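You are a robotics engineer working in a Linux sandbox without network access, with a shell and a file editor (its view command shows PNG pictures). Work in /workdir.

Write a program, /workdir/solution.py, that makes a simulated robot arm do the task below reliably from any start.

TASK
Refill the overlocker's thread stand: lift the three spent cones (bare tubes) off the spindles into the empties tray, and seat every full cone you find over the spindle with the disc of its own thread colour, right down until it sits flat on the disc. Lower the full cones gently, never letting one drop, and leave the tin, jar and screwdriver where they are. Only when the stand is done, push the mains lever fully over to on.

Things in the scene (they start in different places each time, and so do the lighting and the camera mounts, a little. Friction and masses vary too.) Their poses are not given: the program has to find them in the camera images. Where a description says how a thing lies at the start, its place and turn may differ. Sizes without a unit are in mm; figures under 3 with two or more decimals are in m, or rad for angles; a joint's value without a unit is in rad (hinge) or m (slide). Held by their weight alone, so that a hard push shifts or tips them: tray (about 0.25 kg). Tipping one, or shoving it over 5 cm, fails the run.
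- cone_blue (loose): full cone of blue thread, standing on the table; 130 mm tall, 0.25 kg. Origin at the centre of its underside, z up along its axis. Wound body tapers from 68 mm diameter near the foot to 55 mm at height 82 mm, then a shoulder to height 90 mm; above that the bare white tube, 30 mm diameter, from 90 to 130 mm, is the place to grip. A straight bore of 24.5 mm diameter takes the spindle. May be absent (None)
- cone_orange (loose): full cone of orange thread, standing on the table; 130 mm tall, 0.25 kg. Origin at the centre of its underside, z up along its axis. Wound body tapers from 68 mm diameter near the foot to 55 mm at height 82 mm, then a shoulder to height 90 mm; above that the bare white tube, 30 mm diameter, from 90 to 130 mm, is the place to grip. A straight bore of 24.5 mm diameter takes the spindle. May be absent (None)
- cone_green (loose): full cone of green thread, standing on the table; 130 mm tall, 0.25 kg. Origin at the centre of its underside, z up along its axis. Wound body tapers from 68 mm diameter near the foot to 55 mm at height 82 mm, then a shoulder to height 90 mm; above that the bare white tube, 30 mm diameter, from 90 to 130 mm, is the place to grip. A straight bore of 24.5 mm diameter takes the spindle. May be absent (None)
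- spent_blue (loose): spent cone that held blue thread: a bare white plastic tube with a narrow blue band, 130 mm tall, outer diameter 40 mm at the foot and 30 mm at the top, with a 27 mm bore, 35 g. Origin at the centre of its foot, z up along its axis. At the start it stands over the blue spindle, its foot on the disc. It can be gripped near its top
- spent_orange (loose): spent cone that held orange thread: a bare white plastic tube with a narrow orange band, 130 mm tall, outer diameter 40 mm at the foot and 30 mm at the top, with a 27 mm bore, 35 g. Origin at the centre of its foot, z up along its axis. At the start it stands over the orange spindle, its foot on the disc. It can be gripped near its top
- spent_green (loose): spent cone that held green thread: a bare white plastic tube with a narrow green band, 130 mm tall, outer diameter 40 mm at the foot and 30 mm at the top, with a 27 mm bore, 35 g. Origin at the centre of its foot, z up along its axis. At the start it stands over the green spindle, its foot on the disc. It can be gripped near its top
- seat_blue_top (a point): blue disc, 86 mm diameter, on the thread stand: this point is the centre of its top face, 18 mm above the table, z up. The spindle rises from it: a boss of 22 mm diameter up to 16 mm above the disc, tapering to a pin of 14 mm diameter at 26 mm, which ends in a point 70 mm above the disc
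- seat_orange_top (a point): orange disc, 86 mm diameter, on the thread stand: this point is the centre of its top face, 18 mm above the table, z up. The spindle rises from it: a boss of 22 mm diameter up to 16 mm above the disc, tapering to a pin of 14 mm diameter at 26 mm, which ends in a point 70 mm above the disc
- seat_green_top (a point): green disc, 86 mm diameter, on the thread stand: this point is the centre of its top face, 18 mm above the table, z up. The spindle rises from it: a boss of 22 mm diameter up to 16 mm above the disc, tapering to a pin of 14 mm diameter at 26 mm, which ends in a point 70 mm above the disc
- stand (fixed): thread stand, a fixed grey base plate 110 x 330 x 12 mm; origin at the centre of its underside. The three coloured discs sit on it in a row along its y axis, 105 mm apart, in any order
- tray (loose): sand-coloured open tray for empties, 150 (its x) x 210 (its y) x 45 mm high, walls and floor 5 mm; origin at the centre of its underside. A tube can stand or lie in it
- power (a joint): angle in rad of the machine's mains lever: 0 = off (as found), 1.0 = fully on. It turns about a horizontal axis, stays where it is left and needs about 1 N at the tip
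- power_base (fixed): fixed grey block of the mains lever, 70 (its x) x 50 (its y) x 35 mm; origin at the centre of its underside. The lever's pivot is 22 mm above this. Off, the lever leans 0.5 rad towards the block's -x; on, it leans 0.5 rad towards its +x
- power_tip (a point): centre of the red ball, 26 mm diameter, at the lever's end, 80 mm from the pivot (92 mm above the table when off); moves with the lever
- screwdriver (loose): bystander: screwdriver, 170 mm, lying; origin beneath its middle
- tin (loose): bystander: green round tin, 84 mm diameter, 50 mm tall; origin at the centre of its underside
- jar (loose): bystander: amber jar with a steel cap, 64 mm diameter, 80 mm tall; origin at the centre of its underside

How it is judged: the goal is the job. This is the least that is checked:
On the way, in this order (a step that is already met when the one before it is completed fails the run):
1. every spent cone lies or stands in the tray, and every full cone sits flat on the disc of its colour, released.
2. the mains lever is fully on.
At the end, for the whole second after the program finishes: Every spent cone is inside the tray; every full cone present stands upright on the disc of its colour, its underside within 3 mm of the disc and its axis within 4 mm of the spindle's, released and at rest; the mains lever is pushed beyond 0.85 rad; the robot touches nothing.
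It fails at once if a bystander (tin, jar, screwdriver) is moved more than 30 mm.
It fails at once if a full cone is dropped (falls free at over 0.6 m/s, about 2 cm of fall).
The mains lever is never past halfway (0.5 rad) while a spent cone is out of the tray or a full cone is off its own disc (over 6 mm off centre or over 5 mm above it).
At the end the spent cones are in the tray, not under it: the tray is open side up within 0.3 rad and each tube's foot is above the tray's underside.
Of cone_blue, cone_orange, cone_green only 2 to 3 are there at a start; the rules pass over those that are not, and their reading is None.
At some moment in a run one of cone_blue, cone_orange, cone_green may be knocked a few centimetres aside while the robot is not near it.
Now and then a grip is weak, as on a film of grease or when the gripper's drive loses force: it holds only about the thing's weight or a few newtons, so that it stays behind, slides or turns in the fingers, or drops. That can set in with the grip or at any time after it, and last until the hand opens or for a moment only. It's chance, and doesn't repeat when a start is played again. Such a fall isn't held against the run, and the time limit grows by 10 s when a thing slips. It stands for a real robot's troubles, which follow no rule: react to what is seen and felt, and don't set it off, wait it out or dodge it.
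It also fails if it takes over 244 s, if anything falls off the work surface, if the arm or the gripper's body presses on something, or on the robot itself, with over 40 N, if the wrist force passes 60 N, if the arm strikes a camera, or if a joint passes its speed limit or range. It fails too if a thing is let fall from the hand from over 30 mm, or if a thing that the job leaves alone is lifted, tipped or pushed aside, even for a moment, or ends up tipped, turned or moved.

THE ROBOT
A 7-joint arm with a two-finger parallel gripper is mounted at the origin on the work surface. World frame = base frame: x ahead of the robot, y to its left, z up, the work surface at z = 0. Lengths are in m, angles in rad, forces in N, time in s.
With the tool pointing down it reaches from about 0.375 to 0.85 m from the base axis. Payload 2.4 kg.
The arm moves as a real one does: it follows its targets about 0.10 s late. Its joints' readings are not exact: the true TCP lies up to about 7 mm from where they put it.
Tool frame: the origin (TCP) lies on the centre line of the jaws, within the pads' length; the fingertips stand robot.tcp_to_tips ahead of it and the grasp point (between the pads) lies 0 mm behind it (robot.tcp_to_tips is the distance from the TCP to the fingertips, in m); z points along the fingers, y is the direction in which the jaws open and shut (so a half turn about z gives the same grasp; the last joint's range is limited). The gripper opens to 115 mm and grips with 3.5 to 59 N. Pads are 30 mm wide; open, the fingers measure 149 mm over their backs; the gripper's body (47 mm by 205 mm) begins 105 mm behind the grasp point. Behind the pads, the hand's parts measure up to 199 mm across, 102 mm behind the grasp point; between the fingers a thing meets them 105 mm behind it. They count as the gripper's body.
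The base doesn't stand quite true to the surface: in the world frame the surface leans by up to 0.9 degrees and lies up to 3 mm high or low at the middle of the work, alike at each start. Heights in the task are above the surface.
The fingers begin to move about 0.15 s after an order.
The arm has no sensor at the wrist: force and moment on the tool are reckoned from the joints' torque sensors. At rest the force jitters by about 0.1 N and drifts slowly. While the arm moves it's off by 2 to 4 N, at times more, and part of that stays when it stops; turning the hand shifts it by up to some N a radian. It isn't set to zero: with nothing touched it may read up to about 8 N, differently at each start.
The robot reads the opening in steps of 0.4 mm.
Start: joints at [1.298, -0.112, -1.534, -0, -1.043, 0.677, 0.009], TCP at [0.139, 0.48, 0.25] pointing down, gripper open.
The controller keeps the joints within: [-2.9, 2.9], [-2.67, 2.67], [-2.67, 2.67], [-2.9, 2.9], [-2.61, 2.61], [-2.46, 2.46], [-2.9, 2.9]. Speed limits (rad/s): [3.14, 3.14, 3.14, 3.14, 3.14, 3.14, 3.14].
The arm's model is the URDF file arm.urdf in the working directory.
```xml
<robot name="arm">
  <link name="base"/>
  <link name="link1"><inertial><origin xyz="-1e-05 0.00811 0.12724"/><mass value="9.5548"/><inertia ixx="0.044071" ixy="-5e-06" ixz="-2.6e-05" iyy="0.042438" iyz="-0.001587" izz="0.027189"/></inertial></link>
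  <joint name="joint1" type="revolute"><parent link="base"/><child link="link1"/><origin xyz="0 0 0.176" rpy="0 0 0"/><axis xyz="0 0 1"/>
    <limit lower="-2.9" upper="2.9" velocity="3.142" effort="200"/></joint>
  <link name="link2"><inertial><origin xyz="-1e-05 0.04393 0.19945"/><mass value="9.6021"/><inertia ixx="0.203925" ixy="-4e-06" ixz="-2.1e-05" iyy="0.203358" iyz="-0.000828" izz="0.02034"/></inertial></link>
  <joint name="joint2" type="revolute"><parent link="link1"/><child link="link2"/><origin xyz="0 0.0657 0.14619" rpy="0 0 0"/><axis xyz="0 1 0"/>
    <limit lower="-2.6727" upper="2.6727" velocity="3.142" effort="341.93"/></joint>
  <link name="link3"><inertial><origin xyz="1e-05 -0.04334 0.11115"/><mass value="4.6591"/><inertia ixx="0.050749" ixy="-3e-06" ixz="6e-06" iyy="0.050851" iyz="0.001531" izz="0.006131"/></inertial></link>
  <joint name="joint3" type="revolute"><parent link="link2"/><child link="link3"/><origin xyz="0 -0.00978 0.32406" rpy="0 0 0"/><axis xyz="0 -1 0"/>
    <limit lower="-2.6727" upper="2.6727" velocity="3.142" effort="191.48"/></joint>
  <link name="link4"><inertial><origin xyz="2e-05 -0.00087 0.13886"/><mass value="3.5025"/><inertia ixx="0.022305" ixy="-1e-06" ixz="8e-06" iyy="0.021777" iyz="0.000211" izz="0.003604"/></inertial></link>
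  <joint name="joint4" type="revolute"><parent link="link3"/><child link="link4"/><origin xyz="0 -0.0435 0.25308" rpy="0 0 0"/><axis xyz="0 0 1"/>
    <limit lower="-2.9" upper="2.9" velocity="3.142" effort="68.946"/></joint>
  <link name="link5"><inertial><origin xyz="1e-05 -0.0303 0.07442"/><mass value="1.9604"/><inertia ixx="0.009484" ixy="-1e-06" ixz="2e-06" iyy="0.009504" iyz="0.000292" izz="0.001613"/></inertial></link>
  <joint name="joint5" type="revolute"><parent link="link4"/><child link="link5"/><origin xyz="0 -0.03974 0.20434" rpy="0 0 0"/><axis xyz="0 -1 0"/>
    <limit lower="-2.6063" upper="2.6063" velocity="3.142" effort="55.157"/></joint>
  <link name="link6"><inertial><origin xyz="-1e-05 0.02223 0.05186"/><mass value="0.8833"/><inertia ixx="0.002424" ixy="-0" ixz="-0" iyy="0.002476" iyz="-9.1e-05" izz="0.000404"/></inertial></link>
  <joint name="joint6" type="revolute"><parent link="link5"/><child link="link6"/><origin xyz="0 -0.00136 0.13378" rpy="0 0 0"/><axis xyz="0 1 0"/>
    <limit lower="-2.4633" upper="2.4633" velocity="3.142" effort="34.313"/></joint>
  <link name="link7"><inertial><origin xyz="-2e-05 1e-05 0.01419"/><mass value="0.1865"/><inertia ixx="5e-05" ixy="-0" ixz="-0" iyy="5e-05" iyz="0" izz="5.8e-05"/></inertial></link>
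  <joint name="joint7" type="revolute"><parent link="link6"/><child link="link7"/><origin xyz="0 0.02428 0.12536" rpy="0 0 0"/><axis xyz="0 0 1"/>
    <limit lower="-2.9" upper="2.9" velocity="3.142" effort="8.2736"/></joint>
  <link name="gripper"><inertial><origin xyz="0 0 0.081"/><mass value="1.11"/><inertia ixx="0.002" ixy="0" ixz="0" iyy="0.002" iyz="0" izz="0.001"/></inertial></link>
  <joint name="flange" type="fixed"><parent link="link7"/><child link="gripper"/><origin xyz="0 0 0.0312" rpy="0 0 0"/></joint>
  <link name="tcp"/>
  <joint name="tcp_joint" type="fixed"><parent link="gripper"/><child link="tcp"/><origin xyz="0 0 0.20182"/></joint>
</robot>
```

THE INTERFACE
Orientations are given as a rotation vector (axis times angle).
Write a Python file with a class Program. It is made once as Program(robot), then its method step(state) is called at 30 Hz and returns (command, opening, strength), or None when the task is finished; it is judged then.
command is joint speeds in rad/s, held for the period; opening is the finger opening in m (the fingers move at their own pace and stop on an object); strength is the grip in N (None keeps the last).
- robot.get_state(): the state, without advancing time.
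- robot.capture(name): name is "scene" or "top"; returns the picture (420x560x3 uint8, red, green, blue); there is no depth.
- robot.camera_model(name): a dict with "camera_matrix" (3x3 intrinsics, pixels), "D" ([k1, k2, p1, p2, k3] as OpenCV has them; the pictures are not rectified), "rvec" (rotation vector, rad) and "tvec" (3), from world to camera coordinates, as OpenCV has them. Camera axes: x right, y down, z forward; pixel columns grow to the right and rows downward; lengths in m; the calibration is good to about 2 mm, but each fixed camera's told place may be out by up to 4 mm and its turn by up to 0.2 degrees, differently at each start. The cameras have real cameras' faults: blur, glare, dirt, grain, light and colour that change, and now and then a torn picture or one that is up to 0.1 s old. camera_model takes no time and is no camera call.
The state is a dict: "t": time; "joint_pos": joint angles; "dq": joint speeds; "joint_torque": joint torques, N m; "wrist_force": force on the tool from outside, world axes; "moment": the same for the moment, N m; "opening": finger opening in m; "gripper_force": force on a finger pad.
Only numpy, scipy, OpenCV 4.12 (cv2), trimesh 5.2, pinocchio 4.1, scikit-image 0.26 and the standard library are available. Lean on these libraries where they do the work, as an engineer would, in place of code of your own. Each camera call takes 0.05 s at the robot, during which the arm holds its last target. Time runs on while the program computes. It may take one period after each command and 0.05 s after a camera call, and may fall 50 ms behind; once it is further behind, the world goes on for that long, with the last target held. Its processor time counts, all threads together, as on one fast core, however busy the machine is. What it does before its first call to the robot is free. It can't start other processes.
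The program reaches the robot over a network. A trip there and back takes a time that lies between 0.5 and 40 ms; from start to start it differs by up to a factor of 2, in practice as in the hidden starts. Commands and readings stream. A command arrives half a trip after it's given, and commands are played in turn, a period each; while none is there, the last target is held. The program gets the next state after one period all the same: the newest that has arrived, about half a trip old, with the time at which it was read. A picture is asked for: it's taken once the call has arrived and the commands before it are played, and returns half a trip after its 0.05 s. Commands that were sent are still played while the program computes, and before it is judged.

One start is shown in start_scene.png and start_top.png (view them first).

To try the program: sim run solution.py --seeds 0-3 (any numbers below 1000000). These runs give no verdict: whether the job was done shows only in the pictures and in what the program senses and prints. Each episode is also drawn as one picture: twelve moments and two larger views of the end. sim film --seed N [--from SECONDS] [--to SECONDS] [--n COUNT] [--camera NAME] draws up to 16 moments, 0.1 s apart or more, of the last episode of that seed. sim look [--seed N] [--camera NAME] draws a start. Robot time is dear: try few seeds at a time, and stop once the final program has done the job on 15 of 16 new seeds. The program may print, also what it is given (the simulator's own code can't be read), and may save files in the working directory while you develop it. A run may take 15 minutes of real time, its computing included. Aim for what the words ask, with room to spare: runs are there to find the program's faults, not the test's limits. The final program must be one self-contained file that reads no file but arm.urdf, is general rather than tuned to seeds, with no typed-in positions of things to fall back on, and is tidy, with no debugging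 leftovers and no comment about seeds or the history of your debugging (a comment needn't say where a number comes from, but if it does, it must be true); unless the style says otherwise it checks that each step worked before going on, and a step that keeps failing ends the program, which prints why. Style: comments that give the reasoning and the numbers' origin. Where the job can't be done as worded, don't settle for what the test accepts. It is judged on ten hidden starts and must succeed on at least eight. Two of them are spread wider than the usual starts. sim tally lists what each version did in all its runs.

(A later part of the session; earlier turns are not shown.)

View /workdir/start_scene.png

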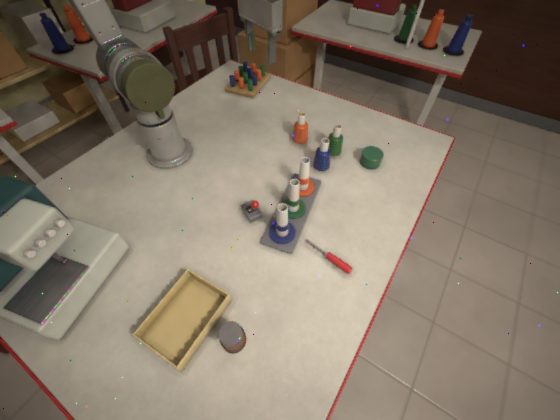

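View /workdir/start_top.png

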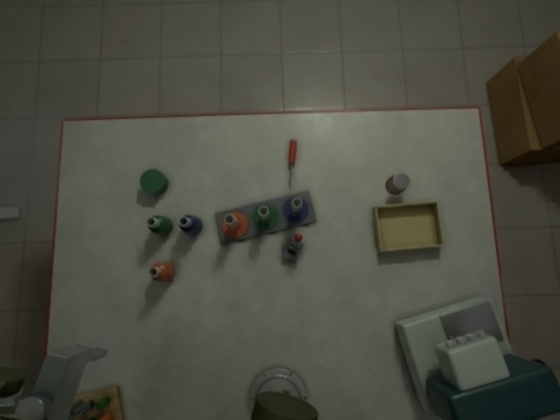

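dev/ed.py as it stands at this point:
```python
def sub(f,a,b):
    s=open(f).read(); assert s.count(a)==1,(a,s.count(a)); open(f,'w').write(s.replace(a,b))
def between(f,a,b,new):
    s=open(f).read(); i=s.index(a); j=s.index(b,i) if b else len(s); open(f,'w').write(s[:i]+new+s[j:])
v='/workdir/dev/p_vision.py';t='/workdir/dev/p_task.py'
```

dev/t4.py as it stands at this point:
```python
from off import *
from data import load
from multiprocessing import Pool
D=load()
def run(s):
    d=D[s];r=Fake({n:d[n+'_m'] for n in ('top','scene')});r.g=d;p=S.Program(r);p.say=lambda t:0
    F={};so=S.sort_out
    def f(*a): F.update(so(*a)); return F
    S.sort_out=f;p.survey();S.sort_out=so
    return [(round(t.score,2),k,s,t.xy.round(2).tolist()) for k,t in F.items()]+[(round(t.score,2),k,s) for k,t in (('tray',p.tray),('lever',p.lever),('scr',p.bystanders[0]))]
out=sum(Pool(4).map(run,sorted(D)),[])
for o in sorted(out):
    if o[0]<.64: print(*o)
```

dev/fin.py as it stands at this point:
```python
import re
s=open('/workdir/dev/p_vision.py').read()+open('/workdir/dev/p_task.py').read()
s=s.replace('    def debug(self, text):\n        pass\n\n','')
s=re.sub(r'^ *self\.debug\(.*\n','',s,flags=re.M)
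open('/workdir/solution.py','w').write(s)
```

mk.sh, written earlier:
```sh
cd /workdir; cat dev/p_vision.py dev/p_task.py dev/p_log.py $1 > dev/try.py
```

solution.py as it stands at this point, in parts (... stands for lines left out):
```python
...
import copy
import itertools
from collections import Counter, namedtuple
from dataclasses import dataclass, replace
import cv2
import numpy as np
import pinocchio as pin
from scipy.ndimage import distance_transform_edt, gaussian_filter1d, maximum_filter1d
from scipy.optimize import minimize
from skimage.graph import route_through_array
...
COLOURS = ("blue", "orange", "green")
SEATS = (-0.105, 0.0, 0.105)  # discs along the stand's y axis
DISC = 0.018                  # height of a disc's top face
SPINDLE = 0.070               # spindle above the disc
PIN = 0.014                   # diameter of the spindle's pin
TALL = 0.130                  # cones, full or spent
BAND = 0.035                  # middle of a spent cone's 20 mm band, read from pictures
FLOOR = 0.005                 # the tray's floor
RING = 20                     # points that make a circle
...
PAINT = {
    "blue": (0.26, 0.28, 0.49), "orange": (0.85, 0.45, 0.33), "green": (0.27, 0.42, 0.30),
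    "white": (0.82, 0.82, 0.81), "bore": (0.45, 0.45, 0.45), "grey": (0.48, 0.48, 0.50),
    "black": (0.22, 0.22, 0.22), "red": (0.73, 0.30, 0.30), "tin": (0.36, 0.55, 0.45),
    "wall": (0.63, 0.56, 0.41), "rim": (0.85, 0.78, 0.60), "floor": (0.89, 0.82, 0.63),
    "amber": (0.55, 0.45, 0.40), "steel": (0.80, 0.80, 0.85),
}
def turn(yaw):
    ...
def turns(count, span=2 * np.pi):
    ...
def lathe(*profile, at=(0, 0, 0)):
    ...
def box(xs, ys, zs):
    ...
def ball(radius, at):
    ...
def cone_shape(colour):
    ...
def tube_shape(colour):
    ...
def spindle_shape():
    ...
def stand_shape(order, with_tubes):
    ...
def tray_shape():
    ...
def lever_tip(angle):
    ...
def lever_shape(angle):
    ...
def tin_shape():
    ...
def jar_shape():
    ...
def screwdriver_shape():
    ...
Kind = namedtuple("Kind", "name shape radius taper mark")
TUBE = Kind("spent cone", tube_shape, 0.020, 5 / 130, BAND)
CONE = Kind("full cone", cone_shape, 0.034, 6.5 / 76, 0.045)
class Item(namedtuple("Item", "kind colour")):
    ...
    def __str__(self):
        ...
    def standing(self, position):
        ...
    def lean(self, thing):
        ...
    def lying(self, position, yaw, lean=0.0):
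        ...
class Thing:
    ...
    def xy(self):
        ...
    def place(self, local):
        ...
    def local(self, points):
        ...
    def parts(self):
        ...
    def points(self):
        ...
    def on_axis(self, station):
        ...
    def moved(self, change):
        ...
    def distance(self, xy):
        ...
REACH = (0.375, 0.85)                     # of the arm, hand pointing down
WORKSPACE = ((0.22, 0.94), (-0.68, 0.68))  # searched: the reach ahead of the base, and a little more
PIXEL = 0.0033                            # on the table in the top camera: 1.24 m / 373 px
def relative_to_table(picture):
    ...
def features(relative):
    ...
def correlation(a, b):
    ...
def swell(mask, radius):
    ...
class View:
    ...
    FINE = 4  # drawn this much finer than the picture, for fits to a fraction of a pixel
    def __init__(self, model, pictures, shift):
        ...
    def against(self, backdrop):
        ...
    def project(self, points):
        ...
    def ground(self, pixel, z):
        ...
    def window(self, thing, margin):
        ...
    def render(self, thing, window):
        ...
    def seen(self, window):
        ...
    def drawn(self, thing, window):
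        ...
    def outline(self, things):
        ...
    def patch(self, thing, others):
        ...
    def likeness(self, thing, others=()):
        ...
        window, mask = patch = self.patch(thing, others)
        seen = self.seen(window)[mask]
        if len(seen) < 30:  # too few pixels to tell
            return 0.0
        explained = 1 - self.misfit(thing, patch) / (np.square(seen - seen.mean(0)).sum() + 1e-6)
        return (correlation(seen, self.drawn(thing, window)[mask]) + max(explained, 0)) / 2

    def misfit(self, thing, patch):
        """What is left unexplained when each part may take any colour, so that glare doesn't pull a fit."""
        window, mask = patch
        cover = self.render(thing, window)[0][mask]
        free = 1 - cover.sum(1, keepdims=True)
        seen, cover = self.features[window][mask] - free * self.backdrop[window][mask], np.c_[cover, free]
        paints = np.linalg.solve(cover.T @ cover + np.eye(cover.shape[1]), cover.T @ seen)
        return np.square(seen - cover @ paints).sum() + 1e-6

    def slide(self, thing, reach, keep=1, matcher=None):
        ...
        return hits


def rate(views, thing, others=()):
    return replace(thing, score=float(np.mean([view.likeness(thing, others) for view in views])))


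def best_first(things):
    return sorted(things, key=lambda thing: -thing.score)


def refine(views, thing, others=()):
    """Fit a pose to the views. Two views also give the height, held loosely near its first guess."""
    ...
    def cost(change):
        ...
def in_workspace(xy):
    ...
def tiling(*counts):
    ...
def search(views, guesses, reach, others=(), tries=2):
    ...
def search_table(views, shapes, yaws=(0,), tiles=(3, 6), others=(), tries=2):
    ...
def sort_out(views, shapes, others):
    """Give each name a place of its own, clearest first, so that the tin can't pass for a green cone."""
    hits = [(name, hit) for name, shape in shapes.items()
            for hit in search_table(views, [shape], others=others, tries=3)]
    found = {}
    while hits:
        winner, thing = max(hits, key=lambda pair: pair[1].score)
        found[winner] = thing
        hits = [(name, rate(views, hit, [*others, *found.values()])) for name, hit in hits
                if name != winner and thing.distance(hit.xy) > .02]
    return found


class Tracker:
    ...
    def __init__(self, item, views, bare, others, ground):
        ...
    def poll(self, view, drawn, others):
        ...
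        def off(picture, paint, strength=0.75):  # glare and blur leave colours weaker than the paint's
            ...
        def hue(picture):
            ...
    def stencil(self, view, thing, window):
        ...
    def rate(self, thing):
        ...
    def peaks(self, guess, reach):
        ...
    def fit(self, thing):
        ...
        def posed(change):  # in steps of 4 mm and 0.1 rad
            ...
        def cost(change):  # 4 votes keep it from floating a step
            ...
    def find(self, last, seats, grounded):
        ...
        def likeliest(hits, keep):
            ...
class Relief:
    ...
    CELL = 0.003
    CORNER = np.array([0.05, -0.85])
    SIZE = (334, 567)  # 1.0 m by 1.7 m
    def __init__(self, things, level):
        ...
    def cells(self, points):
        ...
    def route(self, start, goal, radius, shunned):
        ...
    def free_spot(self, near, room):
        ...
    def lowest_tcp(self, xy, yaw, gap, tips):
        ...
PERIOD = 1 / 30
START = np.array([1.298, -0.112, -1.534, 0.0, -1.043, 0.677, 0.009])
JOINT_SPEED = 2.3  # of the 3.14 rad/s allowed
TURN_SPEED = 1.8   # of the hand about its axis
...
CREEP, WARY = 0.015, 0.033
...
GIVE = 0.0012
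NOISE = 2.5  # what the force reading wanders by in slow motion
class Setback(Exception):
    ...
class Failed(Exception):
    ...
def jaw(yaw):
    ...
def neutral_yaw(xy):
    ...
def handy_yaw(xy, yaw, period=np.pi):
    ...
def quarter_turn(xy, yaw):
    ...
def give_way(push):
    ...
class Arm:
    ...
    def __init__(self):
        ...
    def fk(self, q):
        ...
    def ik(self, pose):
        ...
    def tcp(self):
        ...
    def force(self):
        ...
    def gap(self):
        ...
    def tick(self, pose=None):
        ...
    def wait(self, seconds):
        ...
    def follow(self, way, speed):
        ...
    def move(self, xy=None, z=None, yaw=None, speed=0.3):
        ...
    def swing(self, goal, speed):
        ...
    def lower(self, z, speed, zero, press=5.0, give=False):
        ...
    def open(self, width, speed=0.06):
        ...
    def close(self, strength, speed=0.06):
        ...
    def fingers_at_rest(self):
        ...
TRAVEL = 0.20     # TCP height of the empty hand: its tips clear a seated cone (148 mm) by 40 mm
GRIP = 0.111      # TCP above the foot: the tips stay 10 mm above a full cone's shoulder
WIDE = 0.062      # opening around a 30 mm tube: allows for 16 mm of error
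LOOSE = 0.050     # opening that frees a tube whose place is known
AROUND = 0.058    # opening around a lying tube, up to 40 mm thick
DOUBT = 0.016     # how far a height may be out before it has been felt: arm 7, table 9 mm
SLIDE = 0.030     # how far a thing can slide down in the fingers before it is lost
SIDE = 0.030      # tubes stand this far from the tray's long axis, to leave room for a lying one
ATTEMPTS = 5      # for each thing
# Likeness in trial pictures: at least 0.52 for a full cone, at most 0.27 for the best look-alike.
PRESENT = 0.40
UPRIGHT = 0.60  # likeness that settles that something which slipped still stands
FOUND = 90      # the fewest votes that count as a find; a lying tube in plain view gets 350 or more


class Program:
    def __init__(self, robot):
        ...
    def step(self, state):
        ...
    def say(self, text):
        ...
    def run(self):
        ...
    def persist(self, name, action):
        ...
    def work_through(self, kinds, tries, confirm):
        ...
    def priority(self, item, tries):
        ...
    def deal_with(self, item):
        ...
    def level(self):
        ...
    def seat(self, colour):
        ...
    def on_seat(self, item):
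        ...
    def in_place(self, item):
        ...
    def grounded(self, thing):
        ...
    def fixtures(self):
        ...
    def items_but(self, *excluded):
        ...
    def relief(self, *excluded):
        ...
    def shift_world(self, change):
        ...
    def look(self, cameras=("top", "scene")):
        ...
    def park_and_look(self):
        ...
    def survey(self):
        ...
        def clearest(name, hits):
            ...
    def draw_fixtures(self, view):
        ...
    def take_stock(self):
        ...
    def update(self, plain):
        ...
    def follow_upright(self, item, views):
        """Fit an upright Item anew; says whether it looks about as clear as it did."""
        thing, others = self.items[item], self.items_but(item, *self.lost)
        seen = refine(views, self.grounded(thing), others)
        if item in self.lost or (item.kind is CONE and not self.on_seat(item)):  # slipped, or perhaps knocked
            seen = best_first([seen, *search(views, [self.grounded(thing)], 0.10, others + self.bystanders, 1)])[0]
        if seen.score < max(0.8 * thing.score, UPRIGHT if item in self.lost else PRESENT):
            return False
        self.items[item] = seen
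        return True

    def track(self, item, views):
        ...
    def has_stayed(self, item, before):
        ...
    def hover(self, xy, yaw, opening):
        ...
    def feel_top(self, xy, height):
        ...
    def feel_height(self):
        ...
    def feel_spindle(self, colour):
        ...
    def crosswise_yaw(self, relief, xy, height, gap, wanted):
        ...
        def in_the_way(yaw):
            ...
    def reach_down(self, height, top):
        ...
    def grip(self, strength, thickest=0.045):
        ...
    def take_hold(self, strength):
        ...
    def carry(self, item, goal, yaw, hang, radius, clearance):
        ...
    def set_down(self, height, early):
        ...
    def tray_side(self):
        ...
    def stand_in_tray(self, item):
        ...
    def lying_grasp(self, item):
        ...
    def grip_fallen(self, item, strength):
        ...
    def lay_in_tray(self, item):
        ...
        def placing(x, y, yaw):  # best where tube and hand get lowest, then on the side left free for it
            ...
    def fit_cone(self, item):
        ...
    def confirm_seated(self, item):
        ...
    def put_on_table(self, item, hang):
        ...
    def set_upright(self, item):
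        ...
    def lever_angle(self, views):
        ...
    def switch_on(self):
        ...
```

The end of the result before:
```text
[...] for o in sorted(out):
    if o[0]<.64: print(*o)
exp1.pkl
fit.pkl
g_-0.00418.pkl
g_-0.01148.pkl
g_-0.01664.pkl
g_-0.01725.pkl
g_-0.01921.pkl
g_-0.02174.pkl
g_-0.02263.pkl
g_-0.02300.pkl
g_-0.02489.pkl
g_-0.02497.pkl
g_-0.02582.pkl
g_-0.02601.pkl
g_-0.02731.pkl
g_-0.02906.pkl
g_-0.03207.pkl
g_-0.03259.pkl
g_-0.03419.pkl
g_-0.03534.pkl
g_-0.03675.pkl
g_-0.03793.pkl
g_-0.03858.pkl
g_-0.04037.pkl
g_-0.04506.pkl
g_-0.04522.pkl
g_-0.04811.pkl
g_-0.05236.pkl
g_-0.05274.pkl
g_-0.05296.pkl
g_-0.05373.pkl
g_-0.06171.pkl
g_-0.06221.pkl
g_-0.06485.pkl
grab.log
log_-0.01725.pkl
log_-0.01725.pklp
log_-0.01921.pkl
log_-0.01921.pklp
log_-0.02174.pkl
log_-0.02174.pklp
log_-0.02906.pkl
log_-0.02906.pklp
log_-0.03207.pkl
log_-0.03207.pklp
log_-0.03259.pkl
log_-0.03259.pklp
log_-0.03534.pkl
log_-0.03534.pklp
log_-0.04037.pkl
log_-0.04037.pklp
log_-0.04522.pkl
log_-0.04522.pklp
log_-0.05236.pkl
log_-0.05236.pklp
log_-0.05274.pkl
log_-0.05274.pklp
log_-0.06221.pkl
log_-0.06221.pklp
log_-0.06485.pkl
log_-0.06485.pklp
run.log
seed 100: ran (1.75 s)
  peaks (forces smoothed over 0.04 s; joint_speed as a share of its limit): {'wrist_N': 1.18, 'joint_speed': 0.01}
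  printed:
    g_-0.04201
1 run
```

```bash
cd /workdir; cat dev/off.py dev/data.py; sh dev/mk.sh; cat > dev/t6.py <<'E'
from off import *
import sys,pickle
d=pickle.load(open('data/g_%s.pkl'%sys.argv[1],'rb'))
r=Fake({n:d[n+'_m'] for n in ('top','scene')});r.g=d;p=S.Program(r);p.say=print
so=S.sort_out
def f(views,shapes,others):
    for n,sh in shapes.items():
        print(n,[(round(h.score,2),h.pose.round(3).tolist()) for h in S.search_table(views,[sh],others=others,tries=3)])
    F=so(views,shapes,others)
    for k,t in F.items(): print('->',k,round(t.score,2),t.pose.round(3),[round(v.likeness(t,others),2) for v in views])
    return F
S.sort_out=f;p.survey()
import cv2
cv2.imwrite('pics/b.png',cv2.resize(np.hstack([d['top'][0],d['scene'][0]])[...,::-1],None,fx=1.6,fy=1.6))
E
OMP_NUM_THREADS=1 python3 dev/t6.py -0.04201
```

View /workdir/pics/b.png

```text
import sys,pickle,time,numpy as np,cv2
src=open('/workdir/dev/p_vision.py').read()+open('/workdir/dev/p_task.py').read()
import types;S=types.ModuleType('S');sys.modules['S']=S;exec(src,S.__dict__)
class Fake:
    tcp_to_tips=.011
    def __init__(s,M): s.M=M;s.k={'top':0,'scene':0}
    def camera_model(s,n): return s.M[n]
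    def get_state(s): return {'t':time.process_time()}
    def capture(s,n): s.k[n]+=1; return s.g[n][s.k[n]%3]
def looks(n):
    P,M,_=pickle.load(open('/workdir/data/log_%s.pklp'%n,'rb')); G={}
    for t,c,im in P: G.setdefault(t,{}).setdefault(c,[]).append(im)
    return [g for t,g in G.items() if len(g)==2],M
def draw(p,g,h=420):
    row=[]
    for v,c,b in zip(p.look(),('top','scene'),((110,120,480,310),(110,110,400,390))):
        im=cv2.undistort(np.median(g[c],0).astype(np.uint8),v.K,p.robot.M[c]['D'])
        im=np.clip(S.relative_to_table(im)*190,0,255).astype(np.uint8)[b[1]:b[3],b[0]:b[2],::-1];k=h/im.shape[0]
        im=cv2.resize(im,None,fx=k,fy=k,interpolation=cv2.INTER_CUBIC)
        for t in p.items.values():
            for _,pts in t.parts(): cv2.polylines(im,[cv2.convexHull((((v.project(pts)-b[:2]+.5)*k-.5)*16).astype(np.int32))],True,(255,0,255),1,cv2.LINE_AA,4)
        row.append(im)
    return np.hstack(row)
if __name__=='__main__':
    L,M=looks(sys.argv[1]);r=Fake(M);r.g=L[0];p=S.Program(r);p.debug=p.say;p.survey();rows=[]
    print({str(i):round(t.score,2) for i,t in p.items.items()})
    for i in map(int,sys.argv[2:]):
        r.g=L[i];print('look',i);(sys.argv[1]=='-0.05236' and i==6) and p.items.update({S.Item(S.TUBE,'blue'):S.Item(S.TUBE,'blue').standing((.46,-.48,0))});p.update(p.look());rows.append(draw(p,L[i]))
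    cv2.imwrite('/workdir/pics/b%s.png'%sys.argv[1],np.vstack(rows))
import pickle,re,numpy as np
def load():
    names={0:'g_-0.04037',1:'g_-0.01921'}
    t=open('/workdir/data/grab.log').read()
    for s,n in re.findall(r'seed (\d+):.*?(g_-?[\d.]+)',t,re.S): names[int(s)]=n
    return {s:pickle.load(open('/workdir/data/%s.pkl'%n,'rb')) for s,n in names.items()}
tin [(0.83, [0.704, 0.404, -0.006, 0.0]), (0.83, [0.704, 0.403, -0.007, 0.0]), (0.45, [0.602, 0.313, 0.001, 0.0])]
jar [(0.72, [0.693, -0.412, 0.009, 0.0]), (0.47, [0.757, -0.474, -0.002, 0.0]), (0.47, [0.601, 0.315, -0.004, 0.0])]
blue [(0.75, [0.602, 0.32, -0.005, 0.0]), (0.75, [0.602, 0.32, -0.004, 0.0]), (0.12, [0.719, -0.435, 0.001, 0.0])]
orange [(0.78, [0.511, 0.24, -0.002, 0.0]), (0.78, [0.511, 0.24, -0.001, 0.0]), (0.4, [0.75, -0.471, -0.004, 0.0])]
green [(0.61, [0.703, 0.403, -0.006, 0.0]), (0.61, [0.703, 0.403, -0.005, 0.0]), (0.51, [0.75, -0.471, -0.004, 0.0])]
-> tin 0.83 [ 0.704  0.404 -0.006  0.   ] [np.float64(0.86), np.float64(0.81)]
-> orange 0.78 [ 0.511  0.24  -0.002  0.   ] [np.float64(0.73), np.float64(0.84)]
-> blue 0.75 [ 0.602  0.32  -0.005  0.   ] [np.float64(0.72), np.float64(0.78)]
-> jar 0.72 [ 0.693 -0.412  0.009  0.   ] [np.float64(0.82), np.float64(0.62)]
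-> green 0.52 [ 0.75  -0.471 -0.004  0.   ] [np.float64(0.51), np.float64(0.52)]
discs: green, blue, orange; full cones: blue, orange, green
```

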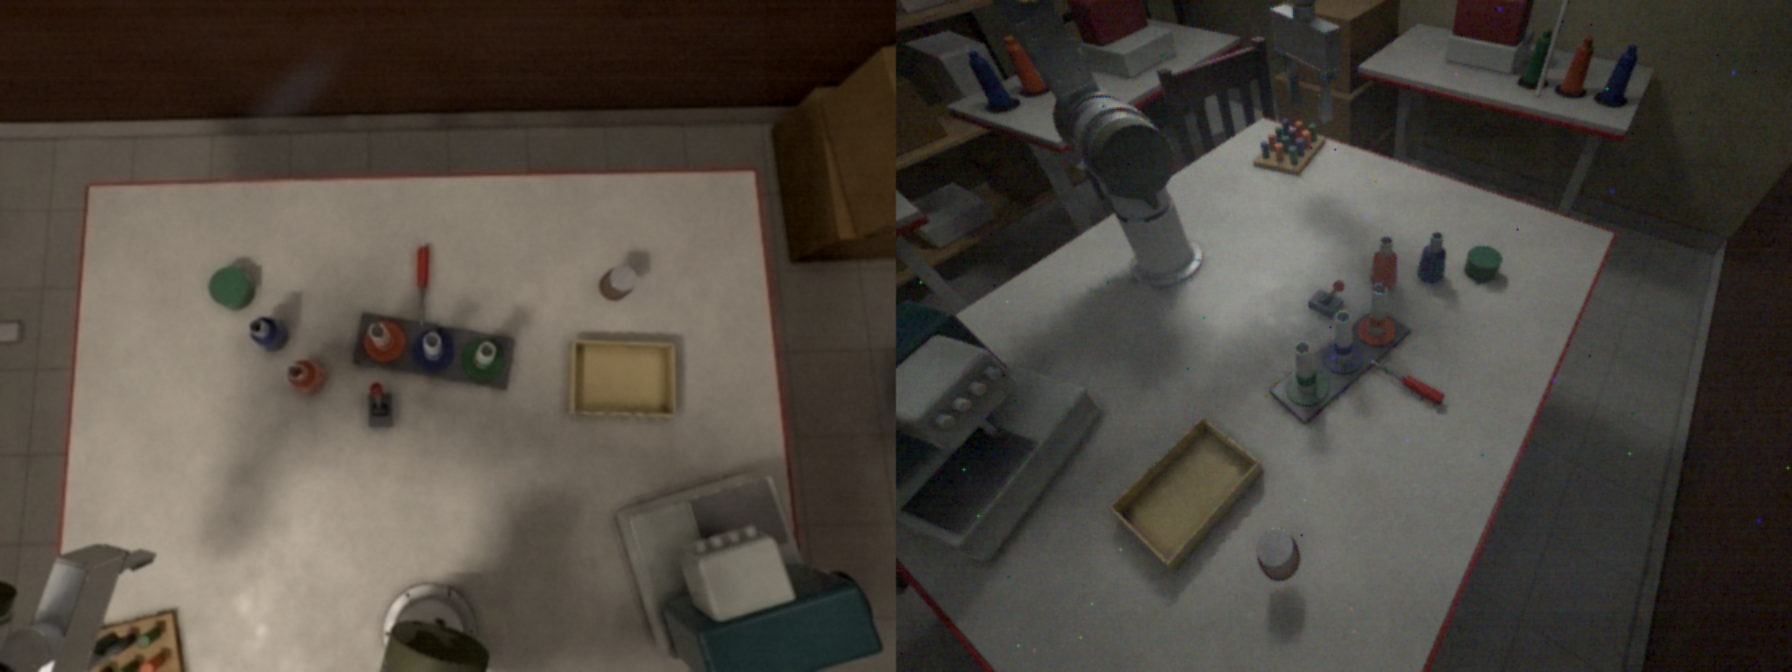

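```bash
cd /workdir; printf '\nseed 100: g_-0.04201\n' >> data/grab.log; cat > dev/t7.py <<'E'
from off import *
from data import load
from multiprocessing import Pool
D=load()
def tint(v,t,others):
    w,m=v.patch(t,others)
    a,b=v.seen(w)[m][:,1:],v.drawn(t,w)[m][:,1:]
    if len(a)<30: return 0,0
    a,b=a-a.mean(0),b-b.mean(0)
    return round(float((a*b).sum()/(b*b).sum()),2),round(S.correlation(a,b),2)
def run(s):
    d=D[s];r=Fake({n:d[n+'_m'] for n in ('top','scene')});r.g=d;p=S.Program(r);p.say=lambda t:0
    out=[];so=S.sort_out
    def f(views,shapes,others):
        F=so(views,shapes,others)
        real={k:t for k,t in F.items() if t.score>.4 and not(s==100 and k=='green')}
        for c in S.COLOURS:
            for h in S.search_table(views,[shapes[c]],others=others,tries=3):
                on=[k for k,t in real.items() if t.distance(h.xy)<.02]
                oth=others+[t for k,t in real.items() if k not in on]
                out.append(('TRUE' if c in on else 'on '+on[0] if on else 'none',c,s,round(S.rate(views,h,oth).score,2),[tint(v,h,oth) for v in views]))
        return F
    S.sort_out=f;p.survey();S.sort_out=so
    return out
out=sum(Pool(4).map(run,sorted(D)),[])
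key=lambda o:np.mean([x[0] for x in o[4]])
T=sorted([o for o in out if o[0]=='TRUE'],key=key)
for o in T[:16]: print(o)
print('min view'); 
for o in sorted(T,key=lambda o:min(x[0] for x in o[4]))[:6]: print(o)
print()
for o in sorted([o for o in out if o[0]=='none'],key=key)[-10:]: print(o)
print()
for o in sorted([o for o in out if o[0]=='none'],key=lambda o:o[3])[-14:]: print(o)
print()
for o in sorted([o for o in out if o[0][:2]=='on'],key=lambda o:o[3])[-14:]: print(o)
E
OMP_NUM_THREADS=1 python3 dev/t7.py
```

```text
('TRUE', 'blue', 2, 0.51, [(0.31, 0.6), (-0.18, -0.35)])
('TRUE', 'blue', 2, 0.52, [(0.33, 0.65), (-0.17, -0.32)])
('TRUE', 'blue', 3, 0.62, [(0.17, 0.53), (0.18, 0.28)])
('TRUE', 'blue', 0, 0.64, [(0.17, 0.47), (0.33, 0.58)])
('TRUE', 'green', 0, 0.61, [(0.17, 0.57), (0.33, 0.48)])
('TRUE', 'blue', 0, 0.64, [(0.18, 0.49), (0.33, 0.58)])
('TRUE', 'blue', 13, 0.69, [(0.28, 0.74), (0.24, 0.5)])
('TRUE', 'green', 22, 0.67, [(0.5, 0.77), (0.08, 0.06)])
('TRUE', 'green', 22, 0.67, [(0.5, 0.77), (0.08, 0.06)])
('TRUE', 'orange', 0, 0.7, [(0.17, 0.66), (0.45, 0.85)])
('TRUE', 'orange', 0, 0.7, [(0.17, 0.66), (0.45, 0.85)])
('TRUE', 'green', 1, 0.68, [(0.27, 0.52), (0.35, 0.55)])
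('TRUE', 'blue', 22, 0.61, [(0.44, 0.74), (0.2, 0.26)])
('TRUE', 'green', 17, 0.71, [(0.28, 0.56), (0.38, 0.53)])
('TRUE', 'green', 3, 0.65, [(0.45, 0.67), (0.22, 0.23)])
('TRUE', 'green', 29, 0.71, [(0.45, 0.5), (0.23, 0.48)])
min view
('TRUE', 'blue', 2, 0.51, [(0.31, 0.6), (-0.18, -0.35)])
('TRUE', 'blue', 2, 0.52, [(0.33, 0.65), (-0.17, -0.32)])
('TRUE', 'green', 22, 0.67, [(0.5, 0.77), (0.08, 0.06)])
('TRUE', 'green', 22, 0.67, [(0.5, 0.77), (0.08, 0.06)])
('TRUE', 'blue', 3, 0.62, [(0.17, 0.53), (0.18, 0.28)])
('TRUE', 'blue', 0, 0.64, [(0.17, 0.47), (0.33, 0.58)])

('none', 'orange', 100, 0.41, [(0.02, 0.55), (0.01, 0.07)])
('none', 'blue', 14, 0.23, [(0.0, 0.0), (0.06, 0.18)])
('none', 'green', 20, 0.39, [(0.05, 0.16), (0.02, 0.05)])
('none', 'orange', 4, 0.39, [(0.05, 0.52), (0.03, 0.34)])
('none', 'blue', 29, 0.16, [(-0.0, -0.02), (0.12, 0.37)])
('none', 'blue', 22, 0.22, [(0.0, 0.13), (0.24, 0.32)])
('none', 'blue', 22, 0.3, [(0.0, 0.13), (0.25, 0.47)])
('none', 'blue', 12, 0.21, [(0.0, 0.02), (0.32, 0.44)])
('none', 'blue', 14, 0.21, [(-0.0, -0.0), (0.49, 0.43)])
('none', 'blue', 20, 0.27, [(0.0, 0.02), (0.49, 0.39)])

('none', 'blue', 27, 0.25, [(-0.02, -0.12), (-0.03, -0.34)])
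('none', 'blue', 12, 0.26, [(0.01, 0.2), (0.0, 0.11)])
('none', 'orange', 6, 0.27, [(0.01, 0.26), (0.01, 0.08)])
('none', 'blue', 20, 0.27, [(0.0, 0.02), (0.49, 0.39)])
('none', 'orange', 18, 0.28, [(0.0, 0.41), (0.0, 0.21)])
('none', 'orange', 9, 0.29, [(0.0, 0.0), (0.02, 0.33)])
('none', 'blue', 15, 0.29, [(-0.09, -0.56), (0.04, 0.18)])
('none', 'blue', 22, 0.3, [(0.0, 0.13), (0.25, 0.47)])
('none', 'blue', 30, 0.34, [(0.01, 0.16), (-0.01, -0.22)])
('none', 'orange', 4, 0.39, [(0.05, 0.52), (0.03, 0.34)])
('none', 'green', 20, 0.39, [(0.05, 0.16), (0.02, 0.05)])
('none', 'orange', 100, 0.41, [(0.02, 0.55), (0.01, 0.07)])
('none', 'green', 18, 0.42, [(-0.0, -0.01), (-0.01, -0.03)])
('none', 'green', 100, 0.52, [(-0.01, -0.05), (0.03, 0.11)])

('on tin', 'green', 11, 0.66, [(0.29, 0.55), (0.7, 0.73)])
('on tin', 'green', 30, 0.66, [(0.55, 0.6), (0.82, 0.78)])
('on tin', 'green', 8, 0.67, [(0.58, 0.64), (0.64, 0.72)])
('on tin', 'green', 15, 0.67, [(0.58, 0.68), (0.9, 0.79)])
('on tin', 'green', 15, 0.67, [(0.56, 0.67), (0.9, 0.79)])
('on tin', 'green', 15, 0.67, [(0.59, 0.7), (0.91, 0.79)])
('on tin', 'green', 16, 0.67, [(0.56, 0.67), (0.61, 0.74)])
('on tin', 'green', 16, 0.67, [(0.55, 0.66), (0.61, 0.74)])
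('on tin', 'green', 31, 0.67, [(0.47, 0.62), (0.67, 0.76)])
('on tin', 'green', 31, 0.67, [(0.47, 0.62), (0.67, 0.77)])
('on tin', 'green', 4, 0.68, [(0.64, 0.68), (0.77, 0.76)])
('on tin', 'green', 4, 0.68, [(0.64, 0.68), (0.77, 0.76)])
('on tin', 'green', 19, 0.68, [(0.59, 0.64), (0.83, 0.79)])
('on tin', 'green', 19, 0.68, [(0.59, 0.63), (0.83, 0.79)])
```

```bash
cd /workdir; sed -e "s/for c in S.COLOURS:/for c in ('jar','tin'):/" dev/t7.py > dev/t8.py; cat >> dev/t8.py <<'E'
print();
for o in sorted(T,key=lambda o:o[3])[:8]: print(o)
E
OMP_NUM_THREADS=1 python3 dev/t8.py
```

```text
('TRUE', 'tin', 29, 0.59, [(0.19, 0.38), (0.26, 0.58)])
('TRUE', 'tin', 3, 0.57, [(0.29, 0.53), (0.22, 0.19)])
('TRUE', 'tin', 2, 0.63, [(0.31, 0.79), (0.29, 0.24)])
('TRUE', 'tin', 2, 0.63, [(0.31, 0.77), (0.29, 0.24)])
('TRUE', 'tin', 22, 0.69, [(0.51, 0.81), (0.17, 0.14)])
('TRUE', 'jar', 25, 0.58, [(0.36, 0.82), (0.42, 0.6)])
('TRUE', 'tin', 0, 0.73, [(0.48, 0.82), (0.32, 0.54)])
('TRUE', 'tin', 0, 0.73, [(0.48, 0.82), (0.33, 0.54)])
('TRUE', 'tin', 0, 0.73, [(0.49, 0.82), (0.33, 0.54)])
('TRUE', 'jar', 30, 0.54, [(0.31, 0.82), (0.51, 0.52)])
('TRUE', 'tin', 24, 0.69, [(0.36, 0.73), (0.47, 0.66)])
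('TRUE', 'jar', 21, 0.66, [(0.68, 0.92), (0.15, 0.2)])
('TRUE', 'jar', 21, 0.66, [(0.68, 0.92), (0.15, 0.2)])
('TRUE', 'jar', 30, 0.56, [(0.31, 0.81), (0.53, 0.55)])
('TRUE', 'tin', 13, 0.76, [(0.4, 0.77), (0.45, 0.63)])
('TRUE', 'jar', 7, 0.65, [(0.42, 0.86), (0.45, 0.48)])
min view
('TRUE', 'jar', 21, 0.66, [(0.68, 0.92), (0.15, 0.2)])
('TRUE', 'jar', 21, 0.66, [(0.68, 0.92), (0.15, 0.2)])
('TRUE', 'tin', 22, 0.69, [(0.51, 0.81), (0.17, 0.14)])
('TRUE', 'tin', 29, 0.59, [(0.19, 0.38), (0.26, 0.58)])
('TRUE', 'tin', 3, 0.57, [(0.29, 0.53), (0.22, 0.19)])
('TRUE', 'tin', 2, 0.63, [(0.31, 0.79), (0.29, 0.24)])

('none', 'tin', 17, 0.32, [(-0.01, -0.13), (-0.01, -0.17)])
('none', 'tin', 22, 0.21, [(-0.0, -0.06), (0.01, 0.04)])
('none', 'tin', 27, 0.2, [(0.01, 0.16), (0.0, 0.01)])
('none', 'jar', 6, 0.48, [(0.04, 0.33), (-0.03, -0.13)])
('none', 'jar', 20, 0.39, [(0.0, 0.01), (0.03, 0.43)])
('none', 'jar', 4, 0.37, [(0.08, 0.48), (-0.04, -0.07)])
('none', 'jar', 14, 0.23, [(-0.0, -0.01), (0.04, 0.12)])
('none', 'tin', 14, 0.18, [(0.01, 0.16), (0.04, 0.13)])
('none', 'jar', 100, 0.47, [(0.08, 0.51), (-0.01, -0.01)])
('none', 'jar', 8, 0.36, [(0.15, 0.34), (0.06, 0.15)])

('none', 'tin', 14, 0.18, [(0.01, 0.16), (0.04, 0.13)])
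('none', 'tin', 27, 0.2, [(0.01, 0.16), (0.0, 0.01)])
('none', 'tin', 22, 0.21, [(-0.0, -0.06), (0.01, 0.04)])
('none', 'jar', 14, 0.23, [(-0.0, -0.01), (0.04, 0.12)])
('none', 'tin', 17, 0.32, [(-0.01, -0.13), (-0.01, -0.17)])
('none', 'jar', 8, 0.36, [(0.15, 0.34), (0.06, 0.15)])
('none', 'jar', 4, 0.37, [(0.08, 0.48), (-0.04, -0.07)])
('none', 'jar', 20, 0.39, [(0.0, 0.01), (0.03, 0.43)])
('none', 'jar', 100, 0.47, [(0.08, 0.51), (-0.01, -0.01)])
('none', 'jar', 6, 0.48, [(0.04, 0.33), (-0.03, -0.13)])
('none', 'jar', 18, 0.54, [(0.03, 0.39), (-0.09, -0.31)])

('on green', 'tin', 17, 0.53, [(0.22, 0.45), (0.31, 0.44)])
('on tin', 'jar', 22, 0.53, [(0.12, 0.16), (0.8, 0.54)])
('on blue', 'jar', 3, 0.54, [(0.26, 0.34), (0.43, 0.34)])
('on green', 'tin', 14, 0.54, [(0.29, 0.52), (0.44, 0.42)])
('on green', 'tin', 21, 0.54, [(0.17, 0.26), (0.4, 0.51)])
('on green', 'jar', 22, 0.54, [(-0.01, -0.01), (0.85, 0.53)])
('on tin', 'jar', 24, 0.54, [(0.3, 0.41), (-0.05, -0.05)])
('on blue', 'jar', 2, 0.55, [(0.62, 0.45), (0.39, 0.4)])
('on orange', 'jar', 15, 0.55, [(1.14, 0.41), (2.02, 0.62)])
('on green', 'tin', 31, 0.55, [(0.36, 0.55), (0.66, 0.57)])
('on green', 'tin', 23, 0.56, [(0.21, 0.29), (0.83, 0.6)])
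('on green', 'tin', 25, 0.57, [(0.36, 0.53), (0.67, 0.55)])
('on green', 'tin', 11, 0.58, [(0.22, 0.65), (0.55, 0.5)])
('on tin', 'jar', 3, 0.63, [(0.54, 0.69), (0.86, 0.63)])

('TRUE', 'jar', 30, 0.54, [(0.31, 0.82), (0.51, 0.52)])
('TRUE', 'jar', 30, 0.56, [(0.31, 0.81), (0.53, 0.55)])
('TRUE', 'tin', 3, 0.57, [(0.29, 0.53), (0.22, 0.19)])
('TRUE', 'jar', 25, 0.58, [(0.36, 0.82), (0.42, 0.6)])
('TRUE', 'tin', 29, 0.59, [(0.19, 0.38), (0.26, 0.58)])
('TRUE', 'jar', 12, 0.62, [(0.61, 0.91), (0.5, 0.61)])
('TRUE', 'tin', 2, 0.63, [(0.31, 0.79), (0.29, 0.24)])
('TRUE', 'tin', 2, 0.63, [(0.31, 0.77), (0.29, 0.24)])
```

```bash
cd /workdir/dev; python3 - <<'E'
from ed import *
sub(v,'''    def misfit(self, thing, patch):''','''    def colourfulness(self, thing, others=()):
        """The share of a thing's own colour that shows where it is put."""
        window, mask = self.patch(thing, others)
        if mask.sum() < 30:
            return 0.0
        seen, drawn = (f[mask, 1:] - f[mask, 1:].mean(0) for f in (self.seen(window), self.drawn(thing, window)))
        return float((seen * drawn).sum() / (np.square(drawn).sum() + 1e-6))

    def misfit(self, thing, patch):''')
sub(v,'''def best_first(things):''','''def is_coloured(views, thing, others):
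    """A dark shadow can have a cone's very outline, but it is grey.

    In trial pictures a cone showed at least 0.18 of its colour to one camera, a shadow at most 0.05.
    """
    return max(view.colourfulness(thing, others) for view in views) > 0.11


def best_first(things):''')
sub(v,'''for hit in search_table(views, [shape], others=others, tries=3)]''','''for hit in search_table(views, [shape], others=others, tries=3) if is_coloured(views, hit, others)]''')
sub(t,'''            seen = best_first([seen, *search(views, [self.grounded(thing)], 0.10, others + self.bystanders, 1)])[0]
''','''            nearby = search(views, [self.grounded(thing)], 0.10, others + self.bystanders, 1)
            nearby = [hit for hit in nearby if item.kind is TUBE or is_coloured(views, hit, others)]
            seen = best_first([seen, *nearby])[0]
''')
sub(t,"# Likeness in trial pictures: at least 0.52 for a full cone, at most 0.27 for the best look-alike.","# Likeness in trial pictures: at least 0.51 for a full cone, at most 0.30 for a coloured look-alike.")
E
cd ..; OMP_NUM_THREADS=1 python3 dev/t4.py; python3 dev/fin.py; awk 'length>120' solution.py
```

View /workdir/pics/film_57_105.png

View /workdir/pics/film_57_102.png

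```text
0.16 blue 29 [0.16, -0.57]
0.21 blue 14 [0.3, 0.62]
0.27 blue 20 [0.28, 0.61]
0.52 blue 2 [0.6, 0.19]
0.54 orange 0 [0.52, 0.29]
0.56 jar 30 [0.71, -0.41]
0.57 tin 3 [0.69, 0.4]
0.58 jar 25 [0.68, -0.43]
0.59 tin 29 [0.71, 0.43]
0.6 tray 3
0.61 blue 9 [0.5, 0.35]
0.61 blue 22 [0.41, 0.32]
0.61 green 0 [0.58, 0.2]
0.61 tray 20
0.61 tray 31
0.62 blue 3 [0.49, 0.38]
0.62 jar 12 [0.66, -0.38]
0.62 tray 21
0.63 green 25 [0.5, 0.37]
0.63 tin 2 [0.69, 0.43]
```

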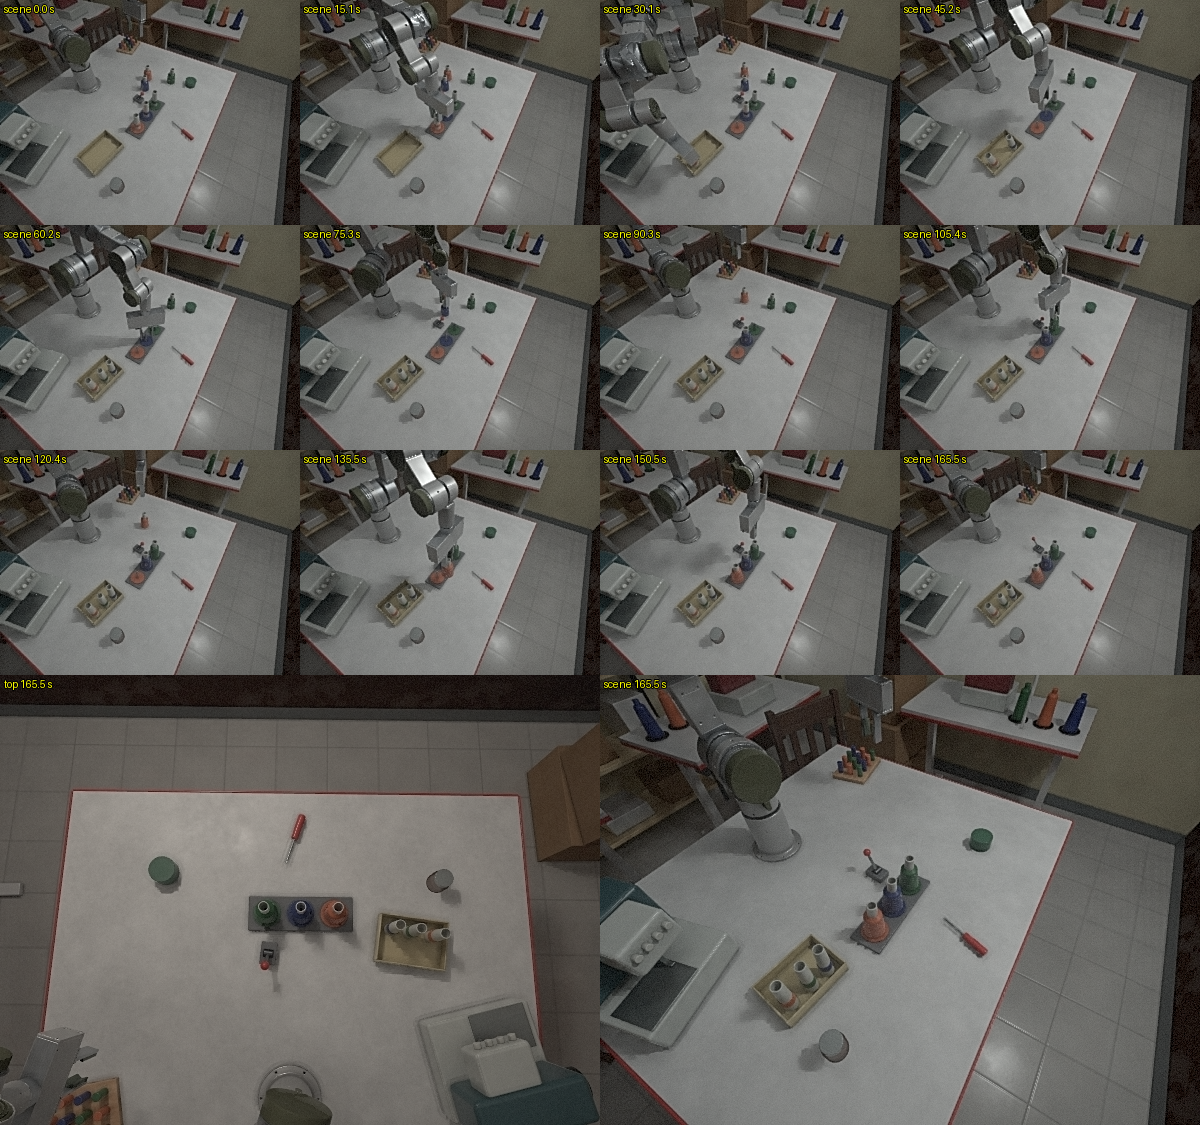

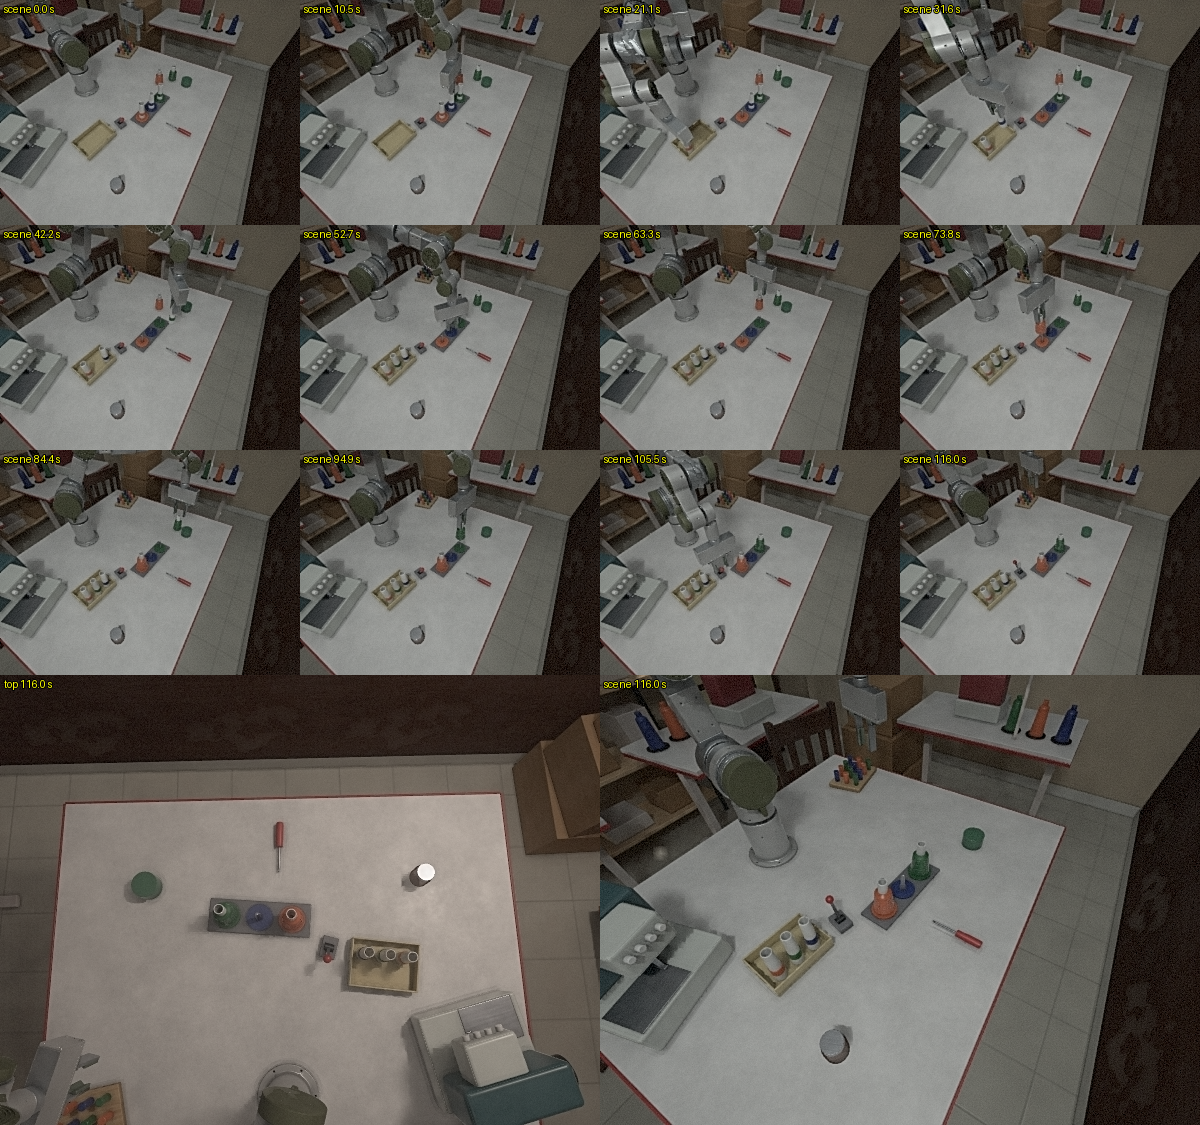

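```bash
cd /workdir; sim run solution.py --seeds 106-111 2>&1 | tee data/final1.log
```

```text
seed 106: ran (141.15 s, 7.58 s of it while the program computed)
  peaks (forces smoothed over 0.04 s; joint_speed as a share of its limit): {'wrist_N': 11.19, 'joint_speed': 0.56}
  printed:
      5.5 s: discs: blue, orange, green; full cones: blue, orange, green
     90.0 s: the pads press with only 7.7 N; gripping again
    127.8 s: the stand is done
    139.8 s: the machine is on
seed 107: ran (138.75 s, 6.97 s of it while the program computed)
  peaks (forces smoothed over 0.04 s; joint_speed as a share of its limit): {'wrist_N': 11.72, 'joint_speed': 0.56}
  printed:
      4.7 s: discs: blue, green, orange; full cones: blue, orange, green
    125.3 s: the stand is done
    137.4 s: the machine is on
seed 108: ran (141.86 s, 7.97 s of it while the program computed)
  peaks (forces smoothed over 0.04 s; joint_speed as a share of its limit): {'wrist_N': 13.0, 'joint_speed': 0.56}
  printed:
      5.2 s: discs: orange, green, blue; full cones: blue, orange, green
    128.4 s: the stand is done
    140.5 s: the machine is on
seed 109: ran (137.24 s, 7.84 s of it while the program computed)
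  peaks (forces smoothed over 0.04 s; joint_speed as a share of its limit): {'wrist_N': 14.84, 'joint_speed': 0.61}
  printed:
      5.7 s: discs: blue, orange, green; full cones: blue, orange, green
    123.9 s: the stand is done
    135.9 s: the machine is on
seed 110: ran (137.87 s, 8.32 s of it while the program computed)
  peaks (forces smoothed over 0.04 s; joint_speed as a share of its limit): {'wrist_N': 12.39, 'joint_speed': 0.56}
  printed:
      6.1 s: discs: orange, green, blue; full cones: blue, orange, green
    124.3 s: the stand is done
    136.6 s: the machine is on
seed 111: ran (117.23 s, 7.78 s of it while the program computed)
  peaks (forces smoothed over 0.04 s; joint_speed as a share of its limit): {'wrist_N': 12.28, 'joint_speed': 0.56}
  printed:
      6.4 s: discs: green, blue, orange; full cones: orange, green
    104.5 s: the stand is done
    115.9 s: the machine is on
seed 106 drawn, picture: /workdir/pics/film_64_106.png
seed 107 drawn, picture: /workdir/pics/film_64_107.png
seed 108 drawn, picture: /workdir/pics/film_64_108.png
seed 109 drawn, picture: /workdir/pics/film_64_109.png
seed 110 drawn, picture: /workdir/pics/film_64_110.png
seed 111 drawn, picture: /workdir/pics/film_64_111.png
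6 run
```

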